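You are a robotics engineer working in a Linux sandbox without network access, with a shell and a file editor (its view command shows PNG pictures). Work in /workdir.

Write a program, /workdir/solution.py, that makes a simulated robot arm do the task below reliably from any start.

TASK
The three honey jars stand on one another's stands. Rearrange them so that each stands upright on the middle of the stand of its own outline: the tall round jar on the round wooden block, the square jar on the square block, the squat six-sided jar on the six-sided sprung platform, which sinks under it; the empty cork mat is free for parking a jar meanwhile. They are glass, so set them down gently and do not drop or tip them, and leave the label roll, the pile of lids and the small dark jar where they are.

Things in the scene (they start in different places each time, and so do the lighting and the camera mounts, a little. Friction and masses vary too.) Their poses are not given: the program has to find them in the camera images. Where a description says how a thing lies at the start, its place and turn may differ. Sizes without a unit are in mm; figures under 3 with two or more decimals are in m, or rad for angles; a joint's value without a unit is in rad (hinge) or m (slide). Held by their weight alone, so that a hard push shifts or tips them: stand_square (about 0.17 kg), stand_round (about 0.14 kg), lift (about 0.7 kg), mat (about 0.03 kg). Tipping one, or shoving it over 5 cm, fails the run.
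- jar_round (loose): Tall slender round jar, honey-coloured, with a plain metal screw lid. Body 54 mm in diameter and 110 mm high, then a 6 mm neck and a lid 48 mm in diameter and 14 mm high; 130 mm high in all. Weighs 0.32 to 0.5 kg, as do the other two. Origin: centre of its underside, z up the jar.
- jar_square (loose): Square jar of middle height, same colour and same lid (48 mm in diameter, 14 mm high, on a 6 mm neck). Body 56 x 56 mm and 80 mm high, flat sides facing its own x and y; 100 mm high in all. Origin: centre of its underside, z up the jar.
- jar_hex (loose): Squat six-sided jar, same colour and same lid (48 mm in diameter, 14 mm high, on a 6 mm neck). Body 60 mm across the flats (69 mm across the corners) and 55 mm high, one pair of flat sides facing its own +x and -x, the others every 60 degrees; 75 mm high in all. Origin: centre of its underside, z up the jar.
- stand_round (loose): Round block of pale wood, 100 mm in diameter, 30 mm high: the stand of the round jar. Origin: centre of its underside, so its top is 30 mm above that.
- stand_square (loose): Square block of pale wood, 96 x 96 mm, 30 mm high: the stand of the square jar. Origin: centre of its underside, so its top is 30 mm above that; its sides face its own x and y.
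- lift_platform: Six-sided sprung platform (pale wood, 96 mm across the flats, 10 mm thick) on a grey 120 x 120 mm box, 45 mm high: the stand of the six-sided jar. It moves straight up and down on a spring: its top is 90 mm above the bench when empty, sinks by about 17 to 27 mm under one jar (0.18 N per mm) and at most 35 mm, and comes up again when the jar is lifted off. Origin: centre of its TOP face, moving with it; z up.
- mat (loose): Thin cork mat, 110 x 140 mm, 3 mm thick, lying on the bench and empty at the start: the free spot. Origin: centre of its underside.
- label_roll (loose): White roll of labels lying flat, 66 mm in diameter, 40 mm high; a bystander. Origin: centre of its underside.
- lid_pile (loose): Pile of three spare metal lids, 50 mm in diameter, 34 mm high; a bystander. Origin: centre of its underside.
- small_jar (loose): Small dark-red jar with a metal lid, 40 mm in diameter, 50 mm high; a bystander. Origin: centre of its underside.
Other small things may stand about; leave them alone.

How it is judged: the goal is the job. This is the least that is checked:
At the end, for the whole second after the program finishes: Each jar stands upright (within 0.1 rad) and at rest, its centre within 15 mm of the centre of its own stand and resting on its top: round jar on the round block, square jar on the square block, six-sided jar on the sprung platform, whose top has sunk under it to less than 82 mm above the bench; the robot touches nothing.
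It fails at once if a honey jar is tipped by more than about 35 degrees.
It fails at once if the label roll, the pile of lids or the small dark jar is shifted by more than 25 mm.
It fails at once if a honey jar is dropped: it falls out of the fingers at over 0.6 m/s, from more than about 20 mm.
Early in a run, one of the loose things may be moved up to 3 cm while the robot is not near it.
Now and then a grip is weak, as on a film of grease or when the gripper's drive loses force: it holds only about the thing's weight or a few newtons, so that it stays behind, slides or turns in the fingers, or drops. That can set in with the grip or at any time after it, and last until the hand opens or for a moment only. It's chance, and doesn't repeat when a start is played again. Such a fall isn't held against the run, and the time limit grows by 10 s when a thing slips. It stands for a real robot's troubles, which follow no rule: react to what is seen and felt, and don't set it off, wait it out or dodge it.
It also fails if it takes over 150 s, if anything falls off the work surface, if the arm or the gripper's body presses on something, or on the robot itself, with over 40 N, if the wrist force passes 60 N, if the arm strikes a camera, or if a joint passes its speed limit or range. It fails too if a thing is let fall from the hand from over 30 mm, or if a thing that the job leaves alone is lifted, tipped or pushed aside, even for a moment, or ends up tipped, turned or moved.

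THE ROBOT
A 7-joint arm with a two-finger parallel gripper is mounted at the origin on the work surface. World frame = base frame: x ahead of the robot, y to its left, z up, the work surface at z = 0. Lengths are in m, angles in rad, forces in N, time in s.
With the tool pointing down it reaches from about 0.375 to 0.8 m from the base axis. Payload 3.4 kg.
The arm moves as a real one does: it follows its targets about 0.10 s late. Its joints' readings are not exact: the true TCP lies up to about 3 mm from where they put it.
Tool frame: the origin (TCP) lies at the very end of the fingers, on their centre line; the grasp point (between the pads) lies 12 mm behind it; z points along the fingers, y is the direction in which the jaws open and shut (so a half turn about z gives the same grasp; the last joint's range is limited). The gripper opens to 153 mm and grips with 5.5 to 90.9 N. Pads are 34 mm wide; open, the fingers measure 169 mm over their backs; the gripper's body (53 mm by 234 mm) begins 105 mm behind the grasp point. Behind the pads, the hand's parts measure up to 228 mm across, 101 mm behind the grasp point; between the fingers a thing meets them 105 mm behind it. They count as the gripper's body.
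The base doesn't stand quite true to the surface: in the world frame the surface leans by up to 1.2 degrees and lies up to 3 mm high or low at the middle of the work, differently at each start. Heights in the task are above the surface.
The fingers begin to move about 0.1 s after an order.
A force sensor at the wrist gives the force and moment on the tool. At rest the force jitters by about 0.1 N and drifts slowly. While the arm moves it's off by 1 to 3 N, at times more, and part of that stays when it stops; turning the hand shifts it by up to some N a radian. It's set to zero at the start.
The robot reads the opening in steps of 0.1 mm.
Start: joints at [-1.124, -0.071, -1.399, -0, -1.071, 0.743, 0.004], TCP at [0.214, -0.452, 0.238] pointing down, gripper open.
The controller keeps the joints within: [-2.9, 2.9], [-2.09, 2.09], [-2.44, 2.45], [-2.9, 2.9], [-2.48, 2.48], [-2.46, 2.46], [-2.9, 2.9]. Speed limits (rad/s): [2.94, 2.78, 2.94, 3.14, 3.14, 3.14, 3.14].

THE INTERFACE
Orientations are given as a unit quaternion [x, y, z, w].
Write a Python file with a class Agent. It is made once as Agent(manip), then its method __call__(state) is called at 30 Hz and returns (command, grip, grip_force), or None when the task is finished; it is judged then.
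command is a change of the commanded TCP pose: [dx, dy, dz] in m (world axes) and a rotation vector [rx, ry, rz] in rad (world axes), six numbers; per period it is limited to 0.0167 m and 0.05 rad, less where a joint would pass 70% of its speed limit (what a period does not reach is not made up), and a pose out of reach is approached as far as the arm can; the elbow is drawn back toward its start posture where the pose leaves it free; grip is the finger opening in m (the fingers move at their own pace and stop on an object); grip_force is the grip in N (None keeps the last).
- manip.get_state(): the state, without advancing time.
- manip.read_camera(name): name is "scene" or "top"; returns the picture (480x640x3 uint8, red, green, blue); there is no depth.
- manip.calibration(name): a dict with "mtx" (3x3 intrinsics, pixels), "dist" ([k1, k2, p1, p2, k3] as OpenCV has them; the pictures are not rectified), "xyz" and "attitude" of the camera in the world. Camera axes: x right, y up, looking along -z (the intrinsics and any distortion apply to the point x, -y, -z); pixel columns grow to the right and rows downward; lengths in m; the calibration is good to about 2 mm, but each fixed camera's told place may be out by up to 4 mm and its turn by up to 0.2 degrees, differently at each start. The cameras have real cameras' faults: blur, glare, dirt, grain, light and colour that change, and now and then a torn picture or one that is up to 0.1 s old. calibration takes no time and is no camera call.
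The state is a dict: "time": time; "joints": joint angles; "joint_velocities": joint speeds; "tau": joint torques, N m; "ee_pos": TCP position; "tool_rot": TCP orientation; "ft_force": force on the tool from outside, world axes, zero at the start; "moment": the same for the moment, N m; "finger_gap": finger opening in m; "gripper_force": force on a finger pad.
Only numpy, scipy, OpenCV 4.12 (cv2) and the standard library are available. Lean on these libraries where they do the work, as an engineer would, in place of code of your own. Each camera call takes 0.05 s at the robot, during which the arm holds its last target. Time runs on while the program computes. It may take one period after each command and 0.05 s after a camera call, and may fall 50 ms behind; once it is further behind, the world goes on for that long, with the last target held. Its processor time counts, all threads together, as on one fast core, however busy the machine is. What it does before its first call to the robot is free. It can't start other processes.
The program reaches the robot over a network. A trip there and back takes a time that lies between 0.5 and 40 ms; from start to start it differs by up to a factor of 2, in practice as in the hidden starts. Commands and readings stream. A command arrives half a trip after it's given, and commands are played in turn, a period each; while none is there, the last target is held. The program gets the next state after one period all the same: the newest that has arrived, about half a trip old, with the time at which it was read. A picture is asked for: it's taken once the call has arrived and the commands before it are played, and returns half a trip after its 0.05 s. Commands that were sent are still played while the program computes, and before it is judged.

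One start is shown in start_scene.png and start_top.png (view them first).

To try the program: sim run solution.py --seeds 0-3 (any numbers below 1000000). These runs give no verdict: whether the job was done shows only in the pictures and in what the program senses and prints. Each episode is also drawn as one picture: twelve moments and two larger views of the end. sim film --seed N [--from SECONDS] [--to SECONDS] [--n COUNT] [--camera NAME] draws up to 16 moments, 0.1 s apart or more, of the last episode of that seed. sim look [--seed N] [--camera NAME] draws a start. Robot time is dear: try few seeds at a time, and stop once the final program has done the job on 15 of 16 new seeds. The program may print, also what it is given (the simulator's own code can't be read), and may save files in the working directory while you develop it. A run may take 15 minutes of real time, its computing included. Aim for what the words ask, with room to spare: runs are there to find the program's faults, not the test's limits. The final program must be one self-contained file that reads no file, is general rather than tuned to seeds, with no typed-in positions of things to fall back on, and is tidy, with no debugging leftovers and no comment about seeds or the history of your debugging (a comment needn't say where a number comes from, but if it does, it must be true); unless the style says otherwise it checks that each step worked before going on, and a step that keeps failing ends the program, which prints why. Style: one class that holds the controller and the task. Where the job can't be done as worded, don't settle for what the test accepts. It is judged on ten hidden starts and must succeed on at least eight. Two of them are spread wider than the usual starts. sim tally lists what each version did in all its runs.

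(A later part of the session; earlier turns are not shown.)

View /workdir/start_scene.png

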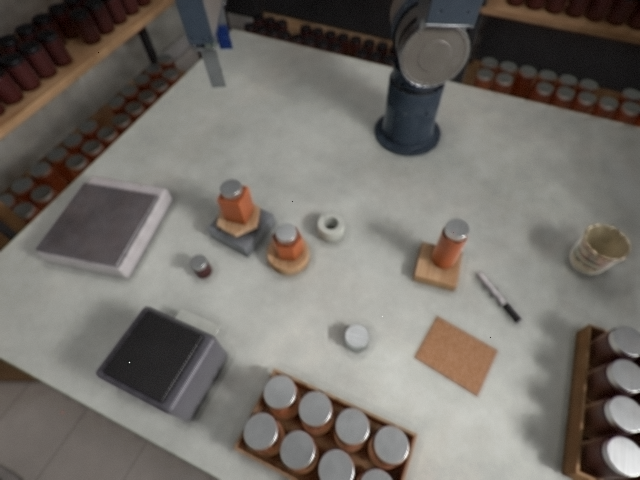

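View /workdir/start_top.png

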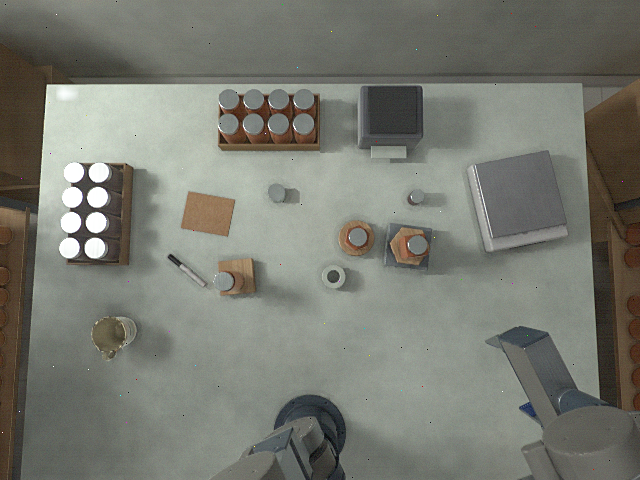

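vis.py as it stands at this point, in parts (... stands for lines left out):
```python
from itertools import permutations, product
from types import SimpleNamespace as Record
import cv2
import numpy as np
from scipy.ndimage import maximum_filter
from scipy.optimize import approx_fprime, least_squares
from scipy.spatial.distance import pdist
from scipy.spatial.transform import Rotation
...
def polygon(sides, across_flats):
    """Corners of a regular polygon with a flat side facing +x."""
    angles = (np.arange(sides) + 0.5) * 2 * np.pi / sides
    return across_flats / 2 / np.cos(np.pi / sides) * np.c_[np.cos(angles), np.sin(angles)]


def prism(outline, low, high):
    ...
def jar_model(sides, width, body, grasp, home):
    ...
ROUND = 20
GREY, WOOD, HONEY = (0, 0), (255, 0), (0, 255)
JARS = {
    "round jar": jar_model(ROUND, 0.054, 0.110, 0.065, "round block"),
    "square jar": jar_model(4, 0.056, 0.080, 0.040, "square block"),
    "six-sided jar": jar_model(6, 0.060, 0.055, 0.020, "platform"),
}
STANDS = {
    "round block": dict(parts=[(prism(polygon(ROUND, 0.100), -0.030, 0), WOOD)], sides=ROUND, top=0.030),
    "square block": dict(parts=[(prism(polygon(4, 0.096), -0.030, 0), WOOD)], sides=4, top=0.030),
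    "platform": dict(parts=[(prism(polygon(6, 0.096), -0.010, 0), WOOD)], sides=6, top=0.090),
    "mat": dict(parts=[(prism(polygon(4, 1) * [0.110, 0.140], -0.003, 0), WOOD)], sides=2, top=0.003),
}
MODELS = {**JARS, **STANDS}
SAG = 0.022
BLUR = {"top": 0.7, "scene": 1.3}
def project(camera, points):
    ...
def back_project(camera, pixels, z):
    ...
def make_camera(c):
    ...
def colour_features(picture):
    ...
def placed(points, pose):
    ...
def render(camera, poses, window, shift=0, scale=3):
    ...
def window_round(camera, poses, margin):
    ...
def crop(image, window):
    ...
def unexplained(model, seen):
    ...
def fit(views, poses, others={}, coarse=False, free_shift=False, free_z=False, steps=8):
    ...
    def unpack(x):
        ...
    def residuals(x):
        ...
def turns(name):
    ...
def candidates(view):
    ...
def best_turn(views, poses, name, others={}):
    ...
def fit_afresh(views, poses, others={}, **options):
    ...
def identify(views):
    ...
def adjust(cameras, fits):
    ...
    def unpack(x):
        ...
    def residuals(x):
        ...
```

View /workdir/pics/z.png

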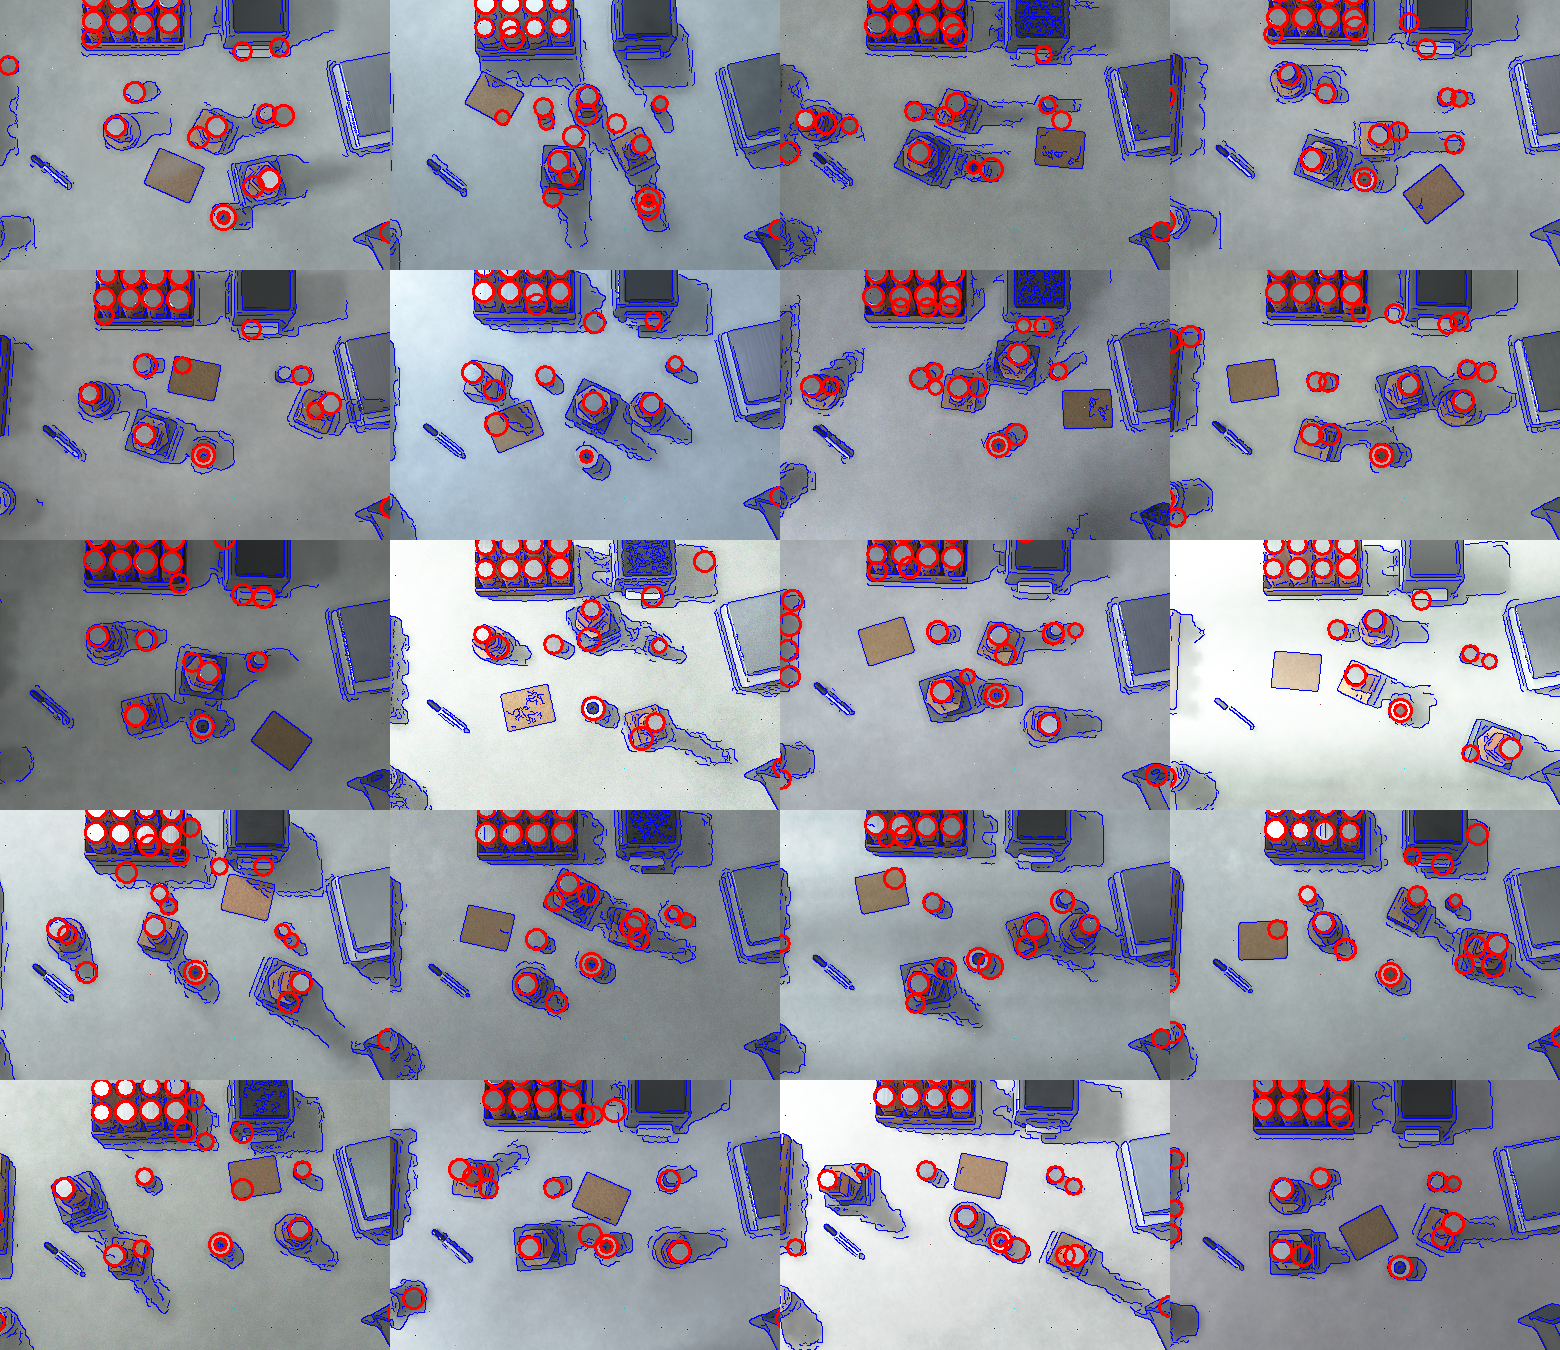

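```bash
cd /workdir; cat > solution.py <<'E'
"""Puts each of three honey jars on the stand of its own outline, parking one on the mat meanwhile.

Things are found by fitting their known shapes to the colour in both cameras. A jar is gripped by
its body, carried low and round the other things, and set down by feel.
A pose is [x, y, z, yaw]: of a jar's underside, of a stand's top, or of the TCP pointing down.
"""
from itertools import permutations, product
from types import SimpleNamespace as Record

import cv2
import numpy as np
from scipy.ndimage import distance_transform_edt, gaussian_filter1d, map_coordinates, maximum_filter
from scipy.optimize import approx_fprime, least_squares
from scipy.sparse import coo_matrix
from scipy.sparse.csgraph import dijkstra
from scipy.spatial.distance import pdist
from scipy.spatial.transform import Rotation

cv2.setNumThreads(1)

RATE = 30
ROUND = 20                  # sides of the polygon that stands in for a circle
GREY, WOOD, HONEY = (0, 0), (255, 0), (0, 255)
BLUR = {"top": 0.7, "scene": 1.3}   # pixels
POOR_FIT = 0.40             # share of the colour that a fitted shape may leave unexplained
SAG = 0.022                 # of the platform under a jar
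CENTRED = 0.007             # a jar further than this from the middle of its stand is set down again
HAND_RISE = 0.113           # from the TCP up to the gripper's body
HAND_HALF = (0.027, 0.117)  # half size of the gripper's body
CARRY_HEIGHT = 0.068        # of a carried jar's underside, which clears the bystanders
CLEARANCE = 0.032           # of a carried jar above a stand or another jar
GRIP_FORCE, FULL_FORCE = 40.0, 80.0
MAX_SETBACKS = 4            # per jar
UP = np.array([0.0, 0.0, 1.0, 0.0])


# ---------------------------------------------------------------- shapes

def polygon(sides, across_flats):
    """Corners of a regular polygon with a flat side facing +x."""
    angles = (np.arange(sides) + 0.5) * 2 * np.pi / sides
    return across_flats / 2 / np.cos(np.pi / sides) * np.c_[np.cos(angles), np.sin(angles)]


def prism(outline, low, high):
    return np.vstack([np.c_[outline, np.full(len(outline), z)] for z in (low, high)])


def jar_model(sides, width, body, grasp, home):
    """grasp is the height of the fingertips on the jar, which puts the pads above its centre of mass."""
    outline = polygon(sides, width)
    parts = [(prism(outline, 0, body), HONEY), (prism(polygon(ROUND, 0.048), body + 0.006, body + 0.020), GREY)]
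    return Record(parts=parts, sides=sides, radius=np.hypot(*outline[0]), width=width,
                  height=body + 0.020, grasp=grasp, home=home)


def stand_model(sides, outline, thickness, top):
    return Record(parts=[(prism(outline, -thickness, 0), WOOD)], sides=sides, radius=np.hypot(*outline[0]),
                  outline=outline, height=0.0, top=top)


JARS = {
    "round jar": jar_model(ROUND, 0.054, 0.110, 0.072, "round block"),
    "square jar": jar_model(4, 0.056, 0.080, 0.045, "square block"),
    "six-sided jar": jar_model(6, 0.060, 0.055, 0.026, "platform"),
}
STANDS = {
    "round block": stand_model(ROUND, polygon(ROUND, 0.100), 0.030, 0.030),
    "square block": stand_model(4, polygon(4, 0.096), 0.030, 0.030),
    "platform": stand_model(6, polygon(6, 0.096), 0.010, 0.090),
    "mat": stand_model(2, polygon(4, 1) * [0.110, 0.140], 0.003, 0.003),
}
MODELS = {**JARS, **STANDS}
HAND_PARTS = [prism(polygon(4, 2) * (0.020, 0.062), 0, HAND_RISE),
              prism(polygon(4, 2) * HAND_HALF, HAND_RISE, 0.24),
              prism(polygon(8, 0.09), 0.24, 0.45)]


def placed(points, pose):
    c, s = np.cos(pose[3]), np.sin(pose[3])
    return points @ np.array([[c, s, 0], [-s, c, 0], [0, 0, 1]]) + pose[:3]


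def apart(a, b):
    return np.linalg.norm(a[..., :2] - b[..., :2], axis=-1)


def azimuth(pose):
    return np.arctan2(pose[1], pose[0])


# ---------------------------------------------------------------- vision

def make_camera(calibration):
    axes = Rotation.from_quat(calibration["attitude"]).as_matrix() * [1, -1, -1]
    mtx = np.asarray(calibration["mtx"])
    return Record(xyz=np.array(calibration["xyz"]), axes=axes, focal=np.diag(mtx)[:2], centre=mtx[:2, 2])


def project(camera, points):
    local = (np.atleast_2d(points) - camera.xyz) @ camera.axes
    return local[:, :2] / local[:, 2:] * camera.focal + camera.centre


def back_project(camera, pixels, z):
    plane = (np.atleast_2d(pixels) - camera.centre) / camera.focal
    rays = np.c_[plane, np.ones(len(plane))] @ camera.axes.T
    return camera.xyz + rays * (z - camera.xyz[2]) / rays[:, 2:]


def make_view(camera, picture):
    """Adds two channels that ignore shading and are zero on the bench: warmth, and honey against wood."""
    colour = cv2.GaussianBlur(picture.astype(np.float32), (0, 0), 0.6)
    colour /= np.median(colour[120:360:4, 160:480:4], axis=(0, 1)) + 1
    colour /= colour.mean(axis=2, keepdims=True) + 0.05
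    return Record(camera=camera, picture=picture, colour=colour @ np.float32([[1, 1.5], [0, -3], [-1, 1.5]]),
                  hidden=np.zeros(picture.shape[:2], np.uint8))


def fill_hull(image, pixels, colour):
    cv2.fillConvexPoly(image, cv2.convexHull(np.int32(pixels * 16)), colour, shift=4)


def render(camera, poses, corner, size, shift=0, scale=1):
    """How much of each pixel in a window is wood and how much is honey."""
    image = np.zeros((size[1] * scale, size[0] * scale, 2), np.uint8)
    for name in sorted(poses, key=lambda n: (n in JARS, n != "mat", -apart(poses[n], camera.xyz))):
        for points, colour in MODELS[name].parts:
            pixels = project(camera, placed(points, poses[name])) + shift - corner
            fill_hull(image, (pixels + 0.5) * scale - 0.5, colour)
    return cv2.resize(image, size, interpolation=cv2.INTER_AREA).astype(np.float32) / 255


def comparison(views, poses, others, margin, blur=0.0):
    """Returns residuals(trial poses, scene shift): the colour left unexplained within margin pixels of poses.

    The shades of wood and honey are fitted too. The squares sum to 0 for a perfect match and 1 for none.
    """
    points = np.vstack([placed(p, pose) for name, pose in poses.items() for p, _ in MODELS[name].parts])
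    near = {n: p for n, p in others.items() if n not in poses and apart(p, points.mean(0)) < 0.25}
    patches = []
    for name, view in views.items():
        pixels = project(view.camera, points)
        low = np.clip(pixels.min(0) - margin, 0, (632, 472)).astype(int)
        high = np.clip(pixels.max(0) + margin, low + 8, (640, 480)).astype(int)
        window, size = np.s_[low[1]:high[1], low[0]:high[0]], tuple(high - low)
        outside = np.uint8(render(view.camera, poses, low, size).sum(2) < 0.5)
        keep = (cv2.distanceTransform(outside, cv2.DIST_L2, 3) < margin) & (view.hidden[window] == 0)
        seen = cv2.GaussianBlur(view.colour[window], (0, 0), blur + 0.1)[keep]
        if len(seen) > 50:
            patches.append((name, view.camera, low, size, keep, seen / np.sqrt(seen.var(0).sum() * len(seen) + 1e-9)))

    def residuals(trial, shift=0):
        out = []
        for name, camera, low, size, keep, seen in patches:
            model = render(camera, {**near, **trial}, low, size, shift * (name == "scene"), 2 if blur else 3)
            model = cv2.GaussianBlur(model, (0, 0), np.hypot(BLUR[name], blur))[keep]
            basis = np.c_[model, np.ones(len(model), np.float32)]
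            shades = np.linalg.solve(basis.T @ basis + 0.01 * np.eye(3), basis.T @ seen)
            out.append((seen - basis @ shades).ravel() / np.sqrt(len(patches)))
        return np.concatenate(out) if out else np.ones(1)

    return residuals


def misfit(residuals, poses, shift=0):
    return np.sum(residuals(poses, shift) ** 2)


def refine(residuals, poses, shift, step, rounds):
    """Least squares over x, y and yaw of each pose and, unless it is None, the scene picture's shift."""
    start = np.array(list(poses.values()))
    rows, columns = np.array([(i, k) for i, name in enumerate(poses) for k in (0, 1, 3)
                              if k < 3 or MODELS[name].sides != ROUND]).T

    def unpack(x):
        table = start.copy()
        table[rows, columns] += x[:len(rows)] * np.where(columns == 3, 0.05, 0.001)
        return dict(zip(poses, table)), None if shift is None else shift + x[-2:] / 2

    def errors(x):
        trial, moved = unpack(x)
        return residuals(trial, 0 if moved is None else moved)

    result = least_squares(errors, np.zeros(len(rows) + (0 if shift is None else 2)),
                           lambda x: approx_fprime(x, errors, step), x_scale=4 * step, max_nfev=rounds, ftol=5e-3)
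    poses, shift = unpack(result.x)
    return Record(poses=poses, shift=shift, misfit=2 * result.cost)


def fit(views, poses, others, shift=None):
    """Fits things from a rough guess: first on blurred pictures, then each one's turn, then finely."""
    found = refine(comparison(views, poses, others, 12, blur=2.0), poses, shift, 2.0, 5)
    for spacing in (np.pi / 6, np.pi / 18):
        poses, residuals = found.poses, comparison(views, found.poses, others, 5)
        for name in [n for n in poses if MODELS[n].sides != ROUND]:
            trials = [{**poses, name: poses[name] + [0, 0, 0, turn]}
                      for turn in np.arange(0, 2 * np.pi / MODELS[name].sides - 0.01, spacing)]
            poses = min(trials, key=lambda p: misfit(residuals, p, 0 if shift is None else found.shift))
        found = refine(residuals, poses, found.shift, 0.7, 4)
    return found


def warm_spots(view):
    """Pixels in the top view at the middle of warm patches that are within reach and of a stand's size."""
    radius = np.hypot(*np.mgrid[-30:31, -30:31]) * view.camera.xyz[2] / view.camera.focal[0]
    disc, ring = radius < 0.052, (radius > 0.066) & (radius < 0.082)
    response = cv2.filter2D(np.clip(view.colour[..., 0], 0, 0.3), -1, np.float32(disc / disc.sum() - ring / ring.sum()))
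    response = cv2.GaussianBlur(response, (0, 0), 3)
    v, u = np.nonzero((response == maximum_filter(response, 25)) & (response > 0.04))
    pixels = np.c_[u, v][np.argsort(-response[v, u])]
    reach = np.hypot(*back_project(view.camera, pixels, 0.03).T[:2])
    return pixels[(reach > 0.30) & (reach < 0.85)][:14]


def identify(views):
    """The best fits of the mat and of three stands that each bear another's jar, or None."""
    homes = [jar.home for jar in JARS.values()]
    found = {stack: [] for stack in [("mat",)] + [(s, j) for j in JARS for s in homes if s != JARS[j].home]}
    for pixel in warm_spots(views["top"]):
        guesses, rough = {}, {}
        for stack in found:
            z = STANDS[stack[0]].top - SAG * (stack[0] == "platform")
            guesses[stack] = {name: np.r_[back_project(views["top"].camera, pixel, z)[0], 0] for name in stack}
            rough[stack] = misfit(comparison(views, guesses[stack], {}, 12, blur=2.0), guesses[stack])
        for stack in found:
            if rough[stack] < min(0.7, min(rough.values()) + 0.2):
                found[stack].append(fit(views, guesses[stack], {}, shift=np.zeros(2)))
    layouts = [fits for order in permutations(homes)
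               for fits in product(*(found.get(stack, []) for stack in [("mat",), *zip(order, JARS)]))
               if max(f.misfit for f in fits) < POOR_FIT
               and pdist([next(iter(f.poses.values()))[:2] for f in fits]).min() > 0.08]
    return min(layouts, key=lambda fits: sum(f.misfit + f.shift @ f.shift / 900 for f in fits), default=None)


def reconcile(cameras, fits):
    """Bundle adjustment of the cameras, the bench plane and the stands, each held by its likely error."""
    names = [next(iter(f.poses)) for f in fits]
    points = np.array([f.poses[name][:3] for f, name in zip(fits, names)])
    seen = {"top": project(cameras["top"], points),
            "scene": project(cameras["scene"], points) + [f.shift for f in fits]}

    def unpack(x):
        moved = {name: Record(xyz=c.xyz + 0.002 * d[:3], focal=c.focal, centre=c.centre,
                              axes=Rotation.from_rotvec(0.0015 * d[3:]).as_matrix() @ c.axes)
                 for (name, c), d in zip(cameras.items(), x[:12].reshape(2, 6))}
        slope = 0.009 * x[12:14]
        bench = np.r_[slope, 0.002 * x[14] - slope @ points[:, :2].mean(0)]
        spots = points + np.c_[0.05 * x[16:].reshape(-1, 2), [0.003 * x[15] * (n == "platform") for n in names]]
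        spots[:, 2] += spots[:, :2] @ slope + bench[2]
        return moved, bench, spots

    def errors(x):
        moved, _, spots = unpack(x)
        return np.r_[x, np.ravel([project(moved[name], spots) - seen[name] for name in seen]) / 0.4]

    moved, bench, spots = unpack(least_squares(errors, np.zeros(16 + 2 * len(names))).x)
    return moved, bench, {n: pose + np.r_[d, 0] for f, d in zip(fits, spots - points) for n, pose in f.poses.items()}


def clutter(view, poses):
    """Masks in the top view of what is not a jar or a stand: all edges, and discs of a bystander's size."""
    level = cv2.GaussianBlur(np.log(cv2.medianBlur(view.picture, 3).astype(np.float32) + 10), (0, 0), 0.7)
    level = np.uint8(np.clip((level - np.median(level[::4, ::4], axis=(0, 1))) * 110 + 170, 0, 255))
    edges = cv2.Canny(level, 12, 30, L2gradient=True)
    grey = cv2.resize(cv2.cvtColor(level, cv2.COLOR_RGB2GRAY), None, fx=2, fy=2, interpolation=cv2.INTER_CUBIC)
    circles = cv2.HoughCircles(grey, cv2.HOUGH_GRADIENT_ALT, 1, 15, param1=40, param2=0.6, minRadius=12, maxRadius=28)
    known, discs = np.zeros_like(edges), np.zeros_like(edges)
    for name, pose in poses.items():
        for points, _ in MODELS[name].parts:
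            fill_hull(known, project(view.camera, placed(points, pose)), 1)
    known = cv2.dilate(known, np.ones((7, 7), np.uint8))
    for u, v, radius in [] if circles is None else np.rint(circles[0] / 2).astype(int).tolist():
        if not known[min(v, 479), min(u, 639)]:
            cv2.circle(discs, (u, v), radius, 255, -1)
    return edges * (1 - known), discs


# ---------------------------------------------------------------- routes

def cheapest_route(grid, cost, start, goal):
    """A smooth line of xy points from start to goal over a grid of costs per metre."""
    index = np.arange(cost.size).reshape(cost.shape)
    links = [(index[1:], index[:-1]), (index[:, 1:], index[:, :-1]),
             (index[1:, 1:], index[:-1, :-1]), (index[1:, :-1], index[:-1, 1:])]
    a, b = (np.concatenate([link[side].ravel() for link in links]) for side in (0, 1))
    cells = grid.reshape(-1, 2)
    graph = coo_matrix((apart(cells[a], cells[b]) * (cost.flat[a] + cost.flat[b]), (a, b)), (cost.size, cost.size))
    first, last = (apart(cells, end).argmin() for end in (start, goal))
    toward_goal = dijkstra(graph, directed=False, indices=last, return_predecessors=True)[1]
    chain = [first]
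    while chain[-1] != last:
        chain.append(toward_goal[chain[-1]])
    line = np.pad(np.vstack([start[:2], cells[chain[1:-1]], goal[:2]]), ((12, 12), (0, 0)), "reflect", reflect_type="odd")
    return gaussian_filter1d(line, 2.5, axis=0)[12:-12]


def timed(path, speed, ramp):
    """A pose for each period along a path, with a soft start and stop of ramp seconds each."""
    path = np.asarray(path)
    along = np.r_[0, np.cumsum(np.linalg.norm(np.diff(path, axis=0) * [1, 1, 1, 0.3], axis=1))]
    pace = np.convolve(np.ones(int(along[-1] / speed * RATE) + 1), np.hanning(int(ramp * RATE) + 2)[1:-1])
    return np.column_stack([np.interp(np.cumsum(pace) / pace.sum() * along[-1], along, axis) for axis in path.T])


class Agent:
    """The task is a generator that yields one command per period; a RuntimeError ends it."""

    def __init__(self, manip):
        self.manip = manip
        self.cameras = {name: make_camera(manip.calibration(name)) for name in BLUR}
        self.state = None
        self.forces = []            # the latest wrist forces
        self.target = None          # commanded TCP pose
        self.lookout = None         # TCP pose at which the arm hides nothing from the cameras
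        self.opening, self.grip_force = 0.100, GRIP_FORCE
        self.bench = None           # z = bench . [x, y, 1]
        self.poses = {}
        self.rests_on = {}          # jar -> stand, or None for the bench
        self.top_view = None
        self.hold = None            # what is known of the jar in the fingers
        self.task = self.rearrange()

    def __call__(self, state):
        self.state = state
        self.forces = self.forces[-7:] + [state["ft_force"]]
        try:
            return next(self.task), self.opening, self.grip_force
        except StopIteration:
            return None
        except RuntimeError as reason:
            print(f"Stopped: {reason}")
            return None

    def report(self, text):
        print(f"{self.state['time']:5.1f} s  {text}")

    # ------------------------------------------------------------ task

    def rearrange(self):
        self.target = start = self.measured_pose()
        self.lookout = np.r_[placed(start[:3], [0, 0, 0, -0.15]), start[3] - 0.15]
        yield from self.travel(self.lookout)
        yield from self.find_layout()
        setbacks = dict.fromkeys(JARS, 0)
        while move := self.next_move():
            jar, stand = move
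            self.report(f"{jar}: {self.rests_on[jar] or 'bench'} -> {stand}")
            trouble = yield from self.transfer(jar, stand)
            yield from self.travel(self.lookout)
            yield from self.survey()
            if self.rests_on[jar] != stand or (stand != "mat" and self.off_centre(jar) > CENTRED):
                trouble = trouble or "it is not on the middle of its stand"
                setbacks[jar] += 1
                self.report(f"{jar}: {trouble}")
                if setbacks[jar] > MAX_SETBACKS:
                    raise RuntimeError(f"moving the {jar} keeps failing: {trouble}")
        self.report("done; off centre: " + ", ".join(f"{jar} {self.off_centre(jar) * 1000:.1f} mm" for jar in JARS))

    def off_centre(self, jar):
        return apart(self.poses[jar], self.poses[JARS[jar].home])

    def next_move(self):
        """A jar whose own stand is free goes there; failing that, the tallest stray one goes to the mat."""
        strays = [jar for jar in JARS if self.rests_on[jar] != JARS[jar].home or self.off_centre(jar) > CENTRED]
        for jar in strays:
            if all(self.rests_on[other] != JARS[jar].home for other in JARS if other != jar):
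                return jar, JARS[jar].home
        return (strays[0], "mat") if strays else None

    def transfer(self, jar, stand):
        """Moves a jar onto a stand. Returns what went wrong, if anything; the hand is empty afterwards."""
        model = JARS[jar]
        grasp = np.r_[self.poses[jar][:2], self.poses[jar][2] + model.grasp, self.hand_yaw(jar, stand)]
        self.opening, self.grip_force = model.width + 0.040, GRIP_FORCE
        yield from self.travel(np.r_[grasp[:2], self.travel_height(), grasp[3]])
        seen = yield from self.glance(self.stack_of(jar))
        if seen and apart(seen[jar], self.poses[jar]) > 0.006:
            return "it has been moved"
        trouble = yield from self.take(jar, grasp)
        if not trouble:
            trouble = yield from self.carry(jar, stand)
            yield from self.set_down(jar)
        yield from self.let_go(jar)
        return trouble

    def take(self, jar, grasp):
        """Lowers the fingers round the jar, centres them on it by touch, and grips."""
        width, free = JARS[jar].width, self.force(8)
        if (yield from self.follow([grasp], 0.10, lambda: self.force(2)[2] - free[2] > 5)):
            yield from self.follow([self.measured_pose() + 0.01 * UP], 0.10, ramp=0.1)
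            return "the fingers struck something on the way down"
        yield from self.pause(0.4)
        free, jaw = self.force(6), np.array([np.sin(grasp[3]), -np.cos(grasp[3]), 0])
        while self.state["finger_gap"] > width + 0.004 and self.opening > width - 0.010:
            push = (self.force(2) - free) @ jaw
            if abs(push) > 0.6:
                slack = (self.state["finger_gap"] - width) / 2
                self.opening = self.state["finger_gap"]
                yield from self.follow([self.target + np.r_[np.sign(push) * slack * jaw, 0]], 0.04, ramp=0.2)
                break
            self.opening -= 0.001
            yield from self.pause(1 / RATE)
        while self.opening > width - 0.025:
            self.opening -= 0.002
            yield from self.pause(1 / RATE)
        yield from self.pause(0.3)
        if abs(self.state["finger_gap"] - width) > 0.005:
            return f"the fingers closed to {self.state['finger_gap'] * 1000:.0f} mm, which is not its width"
        self.hold = Record(gap=self.state["finger_gap"], empty=free[2], weight=None,
                           offset=self.target - self.poses[jar])
        return None

    def carry(self, jar, stand):
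        """Lifts the jar and brings it over the middle of the stand, stopping as soon as it slips."""
        hold = self.hold
        route = self.route(jar, stand)
        if trouble := (yield from self.follow([route[0] + hold.offset], 0.06, self.slipping)):
            return trouble
        yield from self.pause(0.4)
        weight = hold.empty - self.force(6)[2]
        if weight < 2.0:
            return "it did not come up with the hand"
        hold.weight = weight
        if trouble := (yield from self.follow(route + hold.offset, 0.15, self.slipping, ramp=0.7)):
            return trouble
        yield from self.pause(0.3)
        if trouble := self.slipping():
            return trouble
        hold.empty = self.force(5)[2] + weight
        return None

    def slipping(self):
        if abs(self.state["finger_gap"] - self.hold.gap) > 0.002:
            return "it slipped in the fingers"
        if self.state["gripper_force"] < GRIP_FORCE / 3:
            return "the grip went weak"
        if self.hold.weight and self.hold.empty - self.force(4)[2] < 0.4 * self.hold.weight:
            return "its weight left the hand"
        return None

    def set_down(self, jar):
        """Lowers the jar until whatever is beneath bears its weight."""
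        hold = self.hold
        stand = self.stand_under(self.target - hold.offset)
        rest = self.surface_height(stand, self.target, loaded=True) + hold.offset[2]
        while self.state["finger_gap"] > 0.040 and self.target[2] > rest - 0.015:
            if self.force(2)[2] > hold.empty - 0.3:
                yield self.command(self.target + (self.measured_pose()[2] - self.target[2]) * UP)
                break
            speed = 0.022 if stand == "platform" or self.target[2] > rest + 0.005 else 0.008
            yield self.command(self.target - speed / RATE * UP)
        yield from self.pause(0.2)
        self.poses[jar] = self.target - hold.offset
        self.rests_on[jar] = stand

    def let_go(self, jar):
        self.hold = None
        self.opening = JARS[jar].width + 0.040
        for _ in range(2 * RATE):
            if self.state["finger_gap"] > self.opening - 0.003:
                return
            yield from self.pause(1 / RATE)
        raise RuntimeError("the fingers do not open")

    # ------------------------------------------------------------ looking

    def look(self, name):
        """The median of three pictures, which is rid of a torn one."""
        pictures = [self.manip.read_camera(name) for _ in range(3)]
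        return make_view(self.cameras[name], np.sort(pictures, axis=0)[1])

    def find_layout(self):
        for _ in range(3):
            fits = identify({name: self.look(name) for name in self.cameras})
            yield from self.pause(0.1)
            if fits:
                break
        else:
            raise RuntimeError("cannot find the mat and the three jars on one another's stands")
        self.cameras, self.bench, self.poses = reconcile(self.cameras, fits)
        self.rests_on = {jar: stand for f in fits[1:] for stand, jar in [f.poses]}
        yield from self.survey()

    def survey(self):
        """Finds every jar and stand again with both cameras."""
        for _ in range(3):
            views = {name: self.look(name) for name in self.cameras}
            lost = self.track(views)
            if lost:
                for jar in JARS:
                    if jar in lost:
                        self.search(views, jar)
                lost = self.track(views)
            yield from self.pause(0.1)
            if not lost:
                self.top_view = views["top"]
                return
        raise RuntimeError(f"cannot make out the {' and the '.join(lost)}; a jar may have fallen over")

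    def track(self, views):
        """Refits things from where they were last known to be. Returns those that are not there."""
        self.seat_jars()
        lost = []
        stacks = [self.stack_of(jar) for jar in JARS] + [[s] for s in STANDS if s not in self.rests_on.values()]
        for stack in stacks:
            found = fit(views, {name: self.poses[name] for name in stack}, self.poses)
            jars = [{name: found.poses[name]} for name in stack if name in JARS]
            own = [misfit(comparison(views, jar, {**self.poses, **found.poses}, 3), jar) for jar in jars]
            if max([found.misfit] + own) < POOR_FIT:
                self.poses.update(found.poses)
            else:
                lost += stack
        self.seat_jars()
        return lost

    def search(self, views, jar):
        """Tries the jar at every spot near its last one and keeps the best."""
        residuals = comparison(views, {jar: self.poses[jar]}, self.poses, 45, blur=2.0)
        trials = [self.poses[jar] + [dx, dy, 0, 0] for dx, dy in product(np.linspace(-0.09, 0.09, 11), repeat=2)]
        for pose in trials:
            pose[2] = self.surface_height(self.stand_under(pose), pose, loaded=True)
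        self.poses[jar] = min(trials, key=lambda pose: misfit(residuals, {jar: pose}))

    def glance(self, names):
        """Where the scene camera sees these things past the hand, or None if it cannot tell."""
        view = self.look("scene")
        for points in HAND_PARTS:
            fill_hull(view.hidden, project(view.camera, placed(points, self.target)), 1)
        view.hidden = cv2.dilate(view.hidden, np.ones((7, 7), np.uint8))
        found = fit({"scene": view}, {name: self.poses[name] for name in names}, self.poses)
        yield from self.pause(0.1)
        u, v = project(view.camera, found.poses[names[0]][:3])[0].astype(int).clip(0, (639, 479))
        return found.poses if found.misfit < POOR_FIT and not view.hidden[v, u] else None

    # ------------------------------------------------------------ geometry of the job

    def stack_of(self, jar):
        return [name for name in (self.rests_on[jar], jar) if name]

    def stand_under(self, pose):
        for name, model in STANDS.items():
            outline = placed(prism(model.outline, 0, 0), self.poses[name])[:, :2]
            if cv2.pointPolygonTest(cv2.convexHull(np.float32(outline)), tuple(pose[:2].tolist()), False) >= 0:
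                return name
        return None

    def surface_height(self, stand, pose, loaded):
        """Of the stand's top, or of the bench if stand is None."""
        top = STANDS[stand].top if stand else 0.0
        return self.bench @ [pose[0], pose[1], 1] + top - SAG * (loaded and stand == "platform")

    def seat_jars(self):
        """Works out what each jar stands on, and from that the heights of jars and stands."""
        self.rests_on = {jar: self.stand_under(self.poses[jar]) for jar in JARS}
        for name, pose in self.poses.items():
            stand = self.rests_on.get(name, name)
            pose[2] = self.surface_height(stand, pose, loaded=stand in self.rests_on.values())

    def travel_height(self):
        return max([self.lookout[2]] + [self.poses[j][2] + JARS[j].height + 0.04 for j in self.rests_on])

    def hand_yaw(self, jar, stand):
        """One yaw for taking and setting down: pads on flat sides, hand clear of other jars, wrist within range."""
        model, ends = JARS[jar], [self.poses[jar], self.poses[stand]]
        pitch = 2 * np.pi / model.sides
        neutral = np.pi + (azimuth(ends[0]) + azimuth(ends[1])) / 2
        first = neutral + (self.poses[jar][3] - np.pi / 2 - neutral) % pitch

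        def cost(yaw):
            total = 0.02 * abs(yaw - neutral)
            for end, other in product(ends, JARS.keys() - {jar}):
                local = np.abs(placed(self.poses[other][:3] - end[:3], [0, 0, 0, -yaw])[:2])
                room = np.linalg.norm(np.maximum(local - (0.017, 0.06), 0)) - JARS[other].radius
                total += max(0.0, 0.03 - room)
                if self.poses[other][2] + JARS[other].height > end[2] + model.grasp + HAND_RISE - 0.025:
                    total += 5 * max(0.0, 0.06 - np.linalg.norm(np.maximum(local - HAND_HALF, 0)))
            return total

        return min((yaw for yaw in first + pitch * np.arange(-10, 10) if abs(yaw - neutral) < 1.6), key=cost)

    def route(self, jar, stand):
        """Poses of the carried jar from above its place to above the stand: low, and over bare bench where possible."""
        model, start, goal = JARS[jar], self.poses[jar], self.poses[stand]
        grid = np.dstack(np.mgrid[0.0:0.85:0.008, -0.7:0.7:0.008])
        reach = np.hypot(grid[..., 0], grid[..., 1])
        cost = 1 + 5000 * np.maximum(np.abs(reach - 0.575) - 0.185, 0)
        camera = self.top_view.camera
        pixels = project(camera, np.c_[grid.reshape(-1, 2), np.full(reach.size, 0.03)])
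        for mask, weight in zip(clutter(self.top_view, self.poses), (3, 10)):
            room = distance_transform_edt(mask == 0) * camera.xyz[2] / camera.focal[0]
            room = map_coordinates(room, pixels.T[::-1], order=1).reshape(reach.shape) - model.radius
            cost += weight * np.clip(1 - room / 0.02, 0, 2)
        things = [name for name in MODELS if name not in (jar, "mat")]
        for name in things:
            room = apart(grid, self.poses[name]) - MODELS[name].radius - model.radius
            cost += 200 * np.clip(1 - room / 0.045, 0, 2) if name in JARS else 8 * np.clip(1 - room / 0.02, 0, 1)
        line = cheapest_route(grid, cost, start, goal)

        floor = line @ self.bench[:2] + self.bench[2] + CARRY_HEIGHT
        for name in things:
            pose, other = self.poses[name], MODELS[name]
            top = pose[2] + other.height if name in JARS else self.surface_height(name, pose, loaded=False)
            room = apart(line, pose) - other.radius - model.radius - 0.02
            floor = np.maximum(floor, top + CLEARANCE - 1.5 * np.maximum(room, 0))
            floor = np.maximum(floor, top + 0.025 - HAND_RISE - model.grasp)
        floor = gaussian_filter1d(maximum_filter(floor, 3), 1.5, mode="nearest")
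        return np.c_[line, floor, np.full(len(line), start[3])]

    # ------------------------------------------------------------ motion

    def measured_pose(self):
        x_axis = Rotation.from_quat(self.state["tool_rot"]).apply([1, 0, 0])
        return np.r_[self.state["ee_pos"], azimuth(-x_axis) + np.pi]

    def force(self, periods):
        return np.mean(self.forces[-periods:], axis=0)

    def command(self, pose):
        change, self.target = pose - self.target, pose
        return np.r_[change[:3], 0, 0, change[3]]

    def pause(self, seconds):
        for _ in range(round(seconds * RATE)):
            yield np.zeros(6)

    def follow(self, path, speed, watch=lambda: None, ramp=0.5):
        """Moves along the path. Stops early and returns what watch() gives if that is anything."""
        for pose in timed([self.target, *path], speed, ramp):
            if alarm := watch():
                return alarm
            yield self.command(pose)
        return None

    def travel(self, goal):
        """Takes the empty hand up, round the base above everything, to the goal; and checks that it got there."""
        high = max(self.travel_height(), goal[2])
        if self.target[2] < high - 0.005:
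            yield from self.follow([self.target + (high - self.target[2]) * UP], 0.20, ramp=0.35)
        ends = [[np.hypot(*pose[:2]), azimuth(pose), high, pose[3]] for pose in (self.target, goal)]
        radius, angle, z, yaw = np.linspace(*ends, 30).T
        arc = np.c_[radius * np.cos(angle), radius * np.sin(angle), z, yaw]
        yield from self.follow([*arc, goal], 0.40, ramp=0.6)
        for _ in range(3):
            yield from self.pause(0.3)
            error = goal - self.measured_pose()
            error[3] = (error[3] + np.pi) % (2 * np.pi) - np.pi
            if np.linalg.norm(error * [1, 1, 1, 0.1]) < 0.003:
                return
            self.target = goal - error
            yield from self.follow([goal], 0.15)
        raise RuntimeError(f"the arm cannot reach {np.round(goal[:3], 3)}")
E
cat > wrap.py <<'E'

import pickle as _pk, time as _tm, os as _os
_Base=Agent; _fit=fit
class Agent(_Base):
    def __init__(s,m):
        super().__init__(m); s.log=[]; s.looks=[]; s.fn='/workdir/logs/%d.pkl'%_tm.time_ns()
    def look(s,name):
        v=super().look(name); s.looks.append((s.state['time'],name,v.picture,vars(v.camera),{k:p.copy() for k,p in s.poses.items()},s.target.copy(),s.bench)); return v
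    def glance(s,names,*a):
        r=yield from super().glance(names,*a)
        print('       glance',r and {k:np.round((p-s.poses[k])[:3]*1e3,1).tolist() for k,p in r.items()}); return r
    def track(s,views):
        old={k:p.copy() for k,p in s.poses.items()}
        r=super().track(views)
        print('       track',r,{k:np.round((p-old[k])[:2]*1e3,1).tolist() for k,p in s.poses.items() if apart(p,old[k])>0.0015}); return r
    def __call__(s,st):
        r=super().__call__(st)
        g=s.task; tags=[]
        while g is not None and getattr(g,'gi_frame',None): tags.append(g.gi_code.co_name); g=g.gi_yieldfrom
        s.log.append((st,s.target.copy(),'/'.join(tags[1:]),s.opening))
        if r is None or (len(s.log)%300==0): _pk.dump((s.log,s.looks),open(s.fn,'wb'))
        if len(s.log)==1: print(s.fn)
        return r
E
mkdir -p logs; cat > dev.sh <<'E'
cat solution.py wrap.py > dev.py; sim run dev.py --seeds $1 > o.txt; python3 - <<'P'
import re,os
t=open('o.txt').read()
for s,f in re.findall(r'seed (\d+):.*?(/workdir/logs/\d+.pkl)',t,re.S):
    if os.path.exists(f): os.rename(f,f'logs/s{s}.pkl')
P
grep -v logs/ o.txt
E
bash dev.sh 0-1
```

```text
seed 0: ran (88.22 s, 4.19 s of it while the program computed)
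  peaks (forces smoothed over 0.04 s; joint_speed as a share of its limit): {'wrist_N': 11.05, 'joint_speed': 0.26}
  printed:
           track [] {}
      5.0 s  round jar: square block -> mat
           glance {'square block': [1.3, -0.3, 0.0], 'round jar': [-0.5, 1.4, 0.0]}
           track [] {}
     24.5 s  square jar: platform -> square block
           glance {'platform': [0.7, -0.8, 0.0], 'square jar': [-2.2, 0.4, 0.0]}
           track [] {'square jar': [1.7, 0.5]}
     42.8 s  six-sided jar: round block -> platform
           glance {'round block': [0.1, -1.3, 0.0], 'six-sided jar': [-0.5, -0.5, 0.0]}
           track [] {'platform': [-0.6, 1.5]}
     67.0 s  round jar: mat -> round block
           glance {'mat': [0.1, -0.5, 0.0], 'round jar': [-1.4, -0.4, 0.0]}
           track [] {'round block': [-0.0, 1.7]}
     86.8 s  done; off centre: round jar 1.1 mm, square jar 2.4 mm, six-sided jar 2.4 mm
seed 1: ran (88.97 s, 3.72 s of it while the program computed)
  peaks (forces smoothed over 0.04 s; joint_speed as a share of its limit): {'wrist_N': 10.96, 'joint_speed': 0.27}
  printed:
           track [] {}
      4.7 s  round jar: square block -> mat
           glance {'square block': [1.0, 1.0, 0.0], 'round jar': [-0.6, 0.5, 0.0]}
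           track [] {'round jar': [-1.2, 1.2]}
     28.1 s  square jar: platform -> square block
           glance {'platform': [2.6, 0.4, 0.0], 'square jar': [0.0, -1.0, 0.0]}
           track [] {}
     47.0 s  six-sided jar: round block -> platform
           glance {'round block': [-0.6, -0.7, 0.0], 'six-sided jar': [-0.6, -0.5, 0.0]}
           track [] {'six-sided jar': [0.8, 3.2]}
     66.1 s  round jar: mat -> round block
           glance {'mat': [0.1, -0.2, 0.0], 'round jar': [-0.4, -0.4, 0.0]}
           track [] {}
     87.6 s  done; off centre: round jar 0.8 mm, square jar 0.6 mm, six-sided jar 3.2 mm
seed 0 drawn, picture: /workdir/pics/film_23_0.png
seed 1 drawn, picture: /workdir/pics/film_23_1.png
2 run
```

View /workdir/pics/film_23_1.png

```bash
cd /workdir; cat > seg.py <<'E'
import pickle,sys,numpy as np,itertools
L,_=pickle.load(open(f'logs/s{sys.argv[1]}.pkl','rb'))
if len(sys.argv)>2:
    a,b=map(float,sys.argv[2:4]); k=int(sys.argv[4]) if len(sys.argv)>4 else 1
    for s,p,t,g in L[::k]:
        if a<=s['time']<=b: print(f"{s['time']:.2f} {t[-22:]:22s}",np.round(s['ee_pos']*1e3,1),f"tz {p[2]*1e3:.1f}",np.round(s['ft_force'],1),np.round(s['moment'],2),f"g {g*1e3:.0f} {s['finger_gap']*1e3:.1f} {s['gripper_force']:.1f}")
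else:
  for t,G in itertools.groupby(L,lambda r:r[2]):
    G=list(G); F=np.array([r[0]['ft_force'] for r in G]); s=G[-1][0]
    print(f"{G[0][0]['time']:6.2f} {t:28s}",np.round(s['ee_pos']*1e3),f"Fz {F[:,2].min():.1f}..{F[:,2].max():.1f} end {F[-1,2]:.1f} Fxy {np.hypot(F[:,0],F[:,1]).max():.1f} gap {s['finger_gap']*1e3:.1f} gf {s['gripper_force']:.0f}")
E
python3 seg.py 1
```

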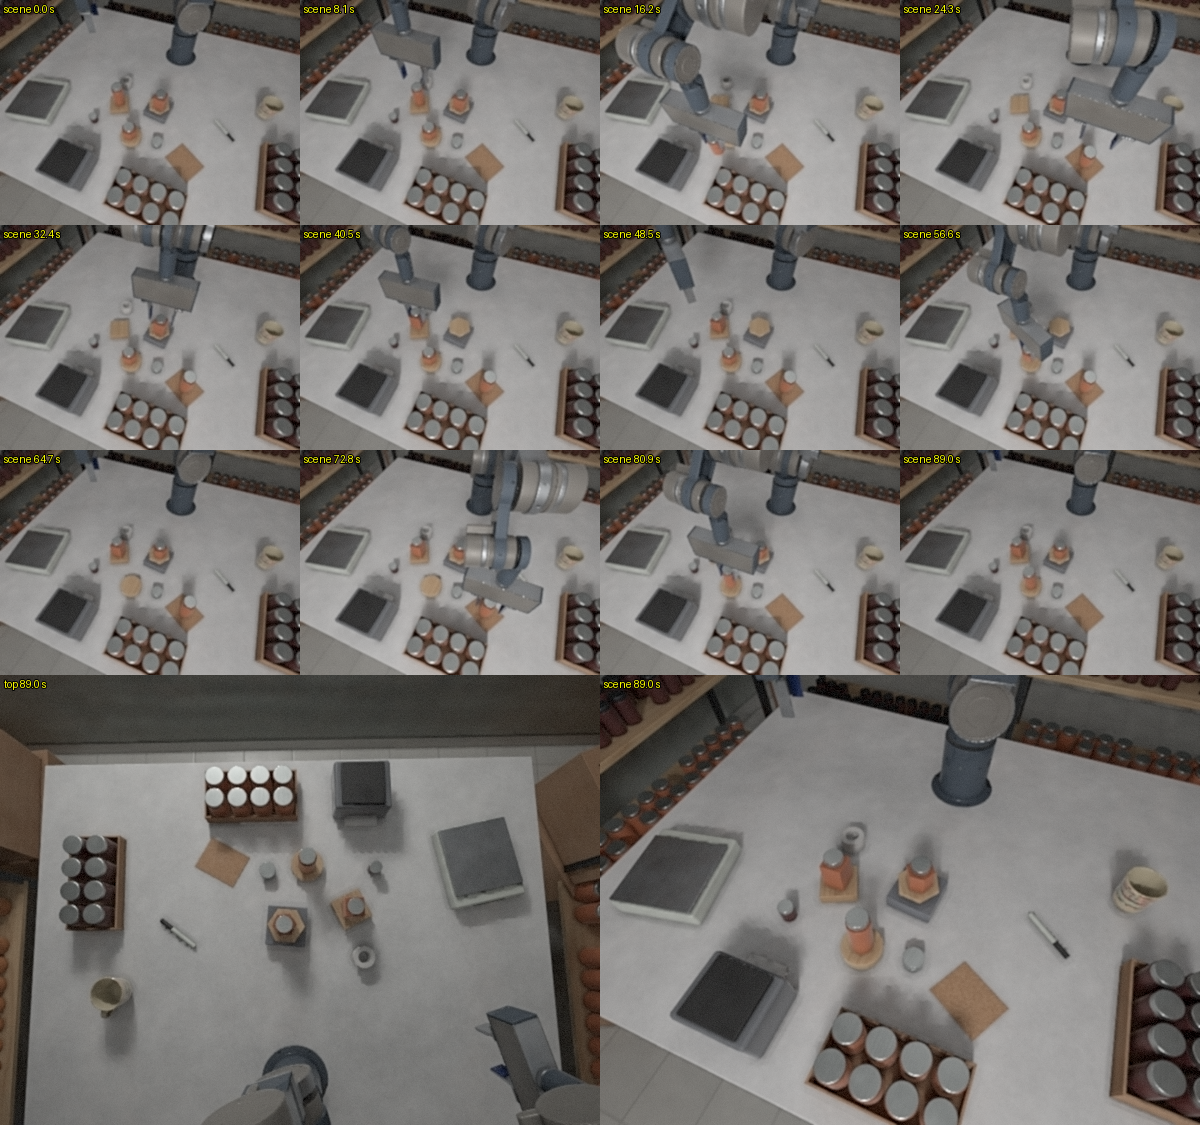

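```text
  0.00 travel/follow                [ 145. -478.  238.] Fz -1.2..0.8 end -0.6 Fxy 1.6 gap 100.0 gf 0
  0.79 travel/pause                 [ 145. -478.  238.] Fz -0.3..0.1 end 0.1 Fxy 0.9 gap 100.0 gf 0
  1.09 find_layout/pause            [ 144. -479.  238.] Fz 0.1..0.2 end 0.2 Fxy 0.2 gap 100.0 gf 0
  3.97 find_layout/survey/pause     [ 144. -479.  238.] Fz -0.2..0.1 end 0.0 Fxy 0.2 gap 100.0 gf 0
  4.66 transfer/travel/follow       [ 502. -178.  239.] Fz -1.7..0.9 end 0.2 Fxy 2.4 gap 93.9 gf 0
  6.79 transfer/travel/pause        [ 502. -179.  239.] Fz -0.2..0.1 end -0.1 Fxy 1.4 gap 93.9 gf 0
  7.09 transfer/glance/glance/pause [ 502. -179.  239.] Fz -0.1..0.2 end -0.1 Fxy 0.7 gap 93.9 gf 0
  7.38 transfer/take/follow         [ 501. -178.  103.] Fz -0.8..1.4 end -0.3 Fxy 1.3 gap 93.9 gf 0
  9.22 transfer/take/pause          [ 502. -178.  103.] Fz -0.2..0.2 end 0.2 Fxy 1.0 gap 59.4 gf 0
 10.95 transfer/take/follow         [ 502. -178.  103.] Fz -0.2..0.4 end -0.2 Fxy 0.9 gap 57.8 gf 0
 11.18 transfer/take/pause          [ 502. -180.  103.] Fz -0.2..0.8 end 0.8 Fxy 1.8 gap 53.5 gf 40
 11.98 transfer/carry/follow        [ 502. -181.  141.] Fz -4.0..0.8 end -3.0 Fxy 1.8 gap 53.5 gf 40
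 13.20 transfer/carry/pause         [ 502. -181.  141.] Fz -3.8..-3.2 end -3.6 Fxy 1.0 gap 53.5 gf 40
 13.60 transfer/carry/follow        [663. 217. 139.] Fz -5.0..-2.4 end -3.7 Fxy 1.8 gap 53.5 gf 40
 18.43 transfer/carry/pause         [664. 217. 139.] Fz -3.8..-3.4 end -3.6 Fxy 0.7 gap 53.5 gf 40
 18.73 transfer/set_down            [664. 218.  73.] Fz -4.0..7.2 end 7.2 Fxy 1.4 gap 53.5 gf 40
 22.33 transfer/set_down/pause      [664. 218.  73.] Fz -3.2..6.0 end -3.2 Fxy 1.6 gap 53.5 gf 40
 22.53 transfer/let_go/pause        [664. 218.  74.] Fz -3.4..0.2 end 0.2 Fxy 0.9 gap 89.4 gf 0
 22.90 travel/follow                [ 144. -478.  238.] Fz -1.9..1.9 end 0.1 Fxy 2.6 gap 93.9 gf 0
 27.23 travel/pause                 [ 145. -478.  238.] Fz -0.4..0.2 end -0.0 Fxy 0.7 gap 93.9 gf 0
 27.53 survey/pause                 [ 144. -479.  238.] Fz -0.2..0.1 end 0.1 Fxy 0.3 gap 93.9 gf 0
 28.14 transfer/travel/follow       [467.  26. 239.] Fz -1.1..1.3 end -0.2 Fxy 2.8 gap 95.9 gf 0
 30.61 transfer/travel/pause        [466.  26. 239.] Fz -0.1..0.4 end 0.1 Fxy 1.7 gap 95.9 gf 0
 30.91 transfer/glance/glance/pause [466.  26. 238.] Fz -0.2..0.0 end 0.0 Fxy 0.8 gap 95.9 gf 0
 31.21 transfer/take/follow         [465.  26. 113.] Fz -0.5..0.7 end 0.0 Fxy 1.4 gap 95.9 gf 0
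 32.94 transfer/take/pause          [466.  26. 113.] Fz -0.2..0.4 end 0.2 Fxy 1.0 gap 64.5 gf 0
 34.58 transfer/take/follow         [466.  25. 113.] Fz 0.1..0.4 end 0.1 Fxy 1.0 gap 63.1 gf 0
 34.84 transfer/take/pause          [466.  23. 113.] Fz -0.0..0.7 end 0.3 Fxy 2.2 gap 56.4 gf 39
 35.71 transfer/carry/follow        [467.  23. 167.] Fz -5.3..0.2 end -4.4 Fxy 1.2 gap 56.4 gf 39
 37.18 transfer/carry/pause         [466.  23. 167.] Fz -4.8..-4.4 end -4.7 Fxy 0.9 gap 56.4 gf 39
 37.58 transfer/carry/follow        [ 505. -183.  115.] Fz -6.0..-2.8 end -4.7 Fxy 2.1 gap 56.4 gf 39
 39.82 transfer/carry/pause         [ 505. -183.  114.] Fz -4.9..-4.5 end -4.5 Fxy 1.0 gap 56.4 gf 39
 40.12 transfer/set_down            [ 505. -183.   78.] Fz -4.9..6.8 end 6.8 Fxy 1.7 gap 56.4 gf 39
 42.18 transfer/set_down/pause      [ 505. -183.   78.] Fz -3.7..12.2 end -3.6 Fxy 3.6 gap 56.4 gf 39
 42.38 transfer/let_go/pause        [ 505. -183.   78.] Fz -3.7..0.6 end 0.4 Fxy 0.9 gap 91.8 gf 0
 42.75 travel/follow                [ 144. -478.  238.] Fz -1.8..1.9 end 0.1 Fxy 2.3 gap 95.9 gf 0
 45.98 travel/pause                 [ 145. -478.  238.] Fz -0.2..0.2 end 0.2 Fxy 0.8 gap 95.9 gf 0
 46.28 survey/pause                 [ 144. -479.  238.] Fz 0.0..0.3 end 0.3 Fxy 0.2 gap 95.9 gf 0
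 46.97 transfer/travel/follow       [643. -53. 238.] Fz -0.9..1.5 end -0.1 Fxy 2.4 gap 100.0 gf 0
 49.40 transfer/travel/pause        [643. -54. 238.] Fz -0.1..0.3 end -0.0 Fxy 1.3 gap 100.0 gf 0
 49.70 transfer/glance/glance/pause [643. -54. 238.] Fz 0.2..0.4 end 0.4 Fxy 0.4 gap 100.0 gf 0
 50.00 transfer/take/follow         [642. -53.  57.] Fz -0.5..1.6 end -0.4 Fxy 1.3 gap 100.0 gf 0
 52.30 transfer/take/pause          [643. -53.  56.] Fz -0.3..0.5 end 0.0 Fxy 0.8 gap 59.9 gf 40
 54.77 transfer/carry/follow        [644. -53.  94.] Fz -4.9..0.0 end -3.7 Fxy 0.8 gap 59.9 gf 40
 55.96 transfer/carry/pause         [643. -53.  95.] Fz -4.2..-3.6 end -3.9 Fxy 0.6 gap 59.9 gf 40
 56.36 transfer/carry/follow        [457.  20. 148.] Fz -5.9..-3.0 end -3.9 Fxy 2.3 gap 59.9 gf 40
 58.56 transfer/carry/pause         [457.  20. 148.] Fz -4.1..-3.7 end -4.0 Fxy 0.6 gap 59.9 gf 40
 58.86 transfer/set_down            [456.  20.  98.] Fz -4.2..0.2 end 0.2 Fxy 1.2 gap 59.9 gf 40
 61.26 transfer/set_down/pause      [456.  20.  98.] Fz -0.8..0.5 end 0.0 Fxy 0.9 gap 59.9 gf 40
 61.46 transfer/let_go/pause        [457.  20.  99.] Fz -0.2..0.3 end 0.2 Fxy 0.7 gap 95.5 gf 0
 61.83 travel/follow                [ 144. -477.  237.] Fz -1.8..2.1 end 0.3 Fxy 2.5 gap 100.0 gf 0
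 65.12 travel/pause                 [ 145. -478.  238.] Fz -0.1..0.3 end 0.0 Fxy 0.9 gap 100.0 gf 0
 65.42 survey/pause                 [ 144. -479.  238.] Fz 0.0..0.2 end 0.2 Fxy 0.2 gap 100.0 gf 0
 66.11 transfer/travel/follow       [662. 221. 238.] Fz -1.1..1.5 end 0.1 Fxy 2.8 gap 93.9 gf 0
 69.31 transfer/travel/pause        [663. 220. 238.] Fz -0.1..0.4 end 0.2 Fxy 1.1 gap 93.9 gf 0
 69.61 transfer/glance/glance/pause [663. 220. 238.] Fz -0.1..0.1 end -0.1 Fxy 0.7 gap 93.9 gf 0
 69.91 transfer/take/follow         [662. 221.  74.] Fz -0.5..1.0 end -0.5 Fxy 1.3 gap 93.9 gf 0
 72.04 transfer/take/pause          [662. 221.  74.] Fz -0.1..0.6 end 0.4 Fxy 0.8 gap 61.4 gf 0
 73.71 transfer/take/follow         [663. 221.  74.] Fz 0.1..1.9 end 0.1 Fxy 1.1 gap 60.2 gf 0
 73.97 transfer/take/pause          [662. 218.  74.] Fz -2.1..1.7 end -2.1 Fxy 2.0 gap 53.5 gf 40
 74.81 transfer/carry/follow        [663. 218. 139.] Fz -4.2..-2.4 end -3.3 Fxy 1.1 gap 53.5 gf 40
 76.45 transfer/carry/pause         [662. 218. 139.] Fz -3.6..-3.1 end -3.5 Fxy 0.8 gap 53.5 gf 40
 76.85 transfer/carry/follow        [645. -49. 140.] Fz -4.3..-2.3 end -3.3 Fxy 2.4 gap 53.5 gf 40
 79.55 transfer/carry/pause         [645. -50. 140.] Fz -3.5..-3.1 end -3.2 Fxy 0.8 gap 53.5 gf 40
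 79.85 transfer/set_down            [645. -50. 101.] Fz -4.0..7.0 end 7.0 Fxy 1.8 gap 53.5 gf 40
 82.32 transfer/set_down/pause      [645. -50. 101.] Fz -1.8..6.5 end -1.7 Fxy 2.0 gap 53.5 gf 40
 82.52 transfer/let_go/pause        [645. -50. 102.] Fz -2.2..0.5 end 0.4 Fxy 1.1 gap 89.4 gf 0
 82.88 travel/follow                [ 146. -478.  238.] Fz -1.6..1.9 end 0.1 Fxy 3.2 gap 93.9 gf 0
 86.56 travel/pause                 [ 145. -478.  238.] Fz -0.3..0.3 end 0.0 Fxy 0.7 gap 93.9 gf 0
 86.86 survey/pause                 [ 144. -479.  238.] Fz 0.0..0.3 end 0.3 Fxy 0.2 gap 93.9 gf 0
 87.59                              [ 144. -479.  238.] Fz 0.3..0.3 end 0.3 Fxy 0.2 gap 93.9 gf 0
```

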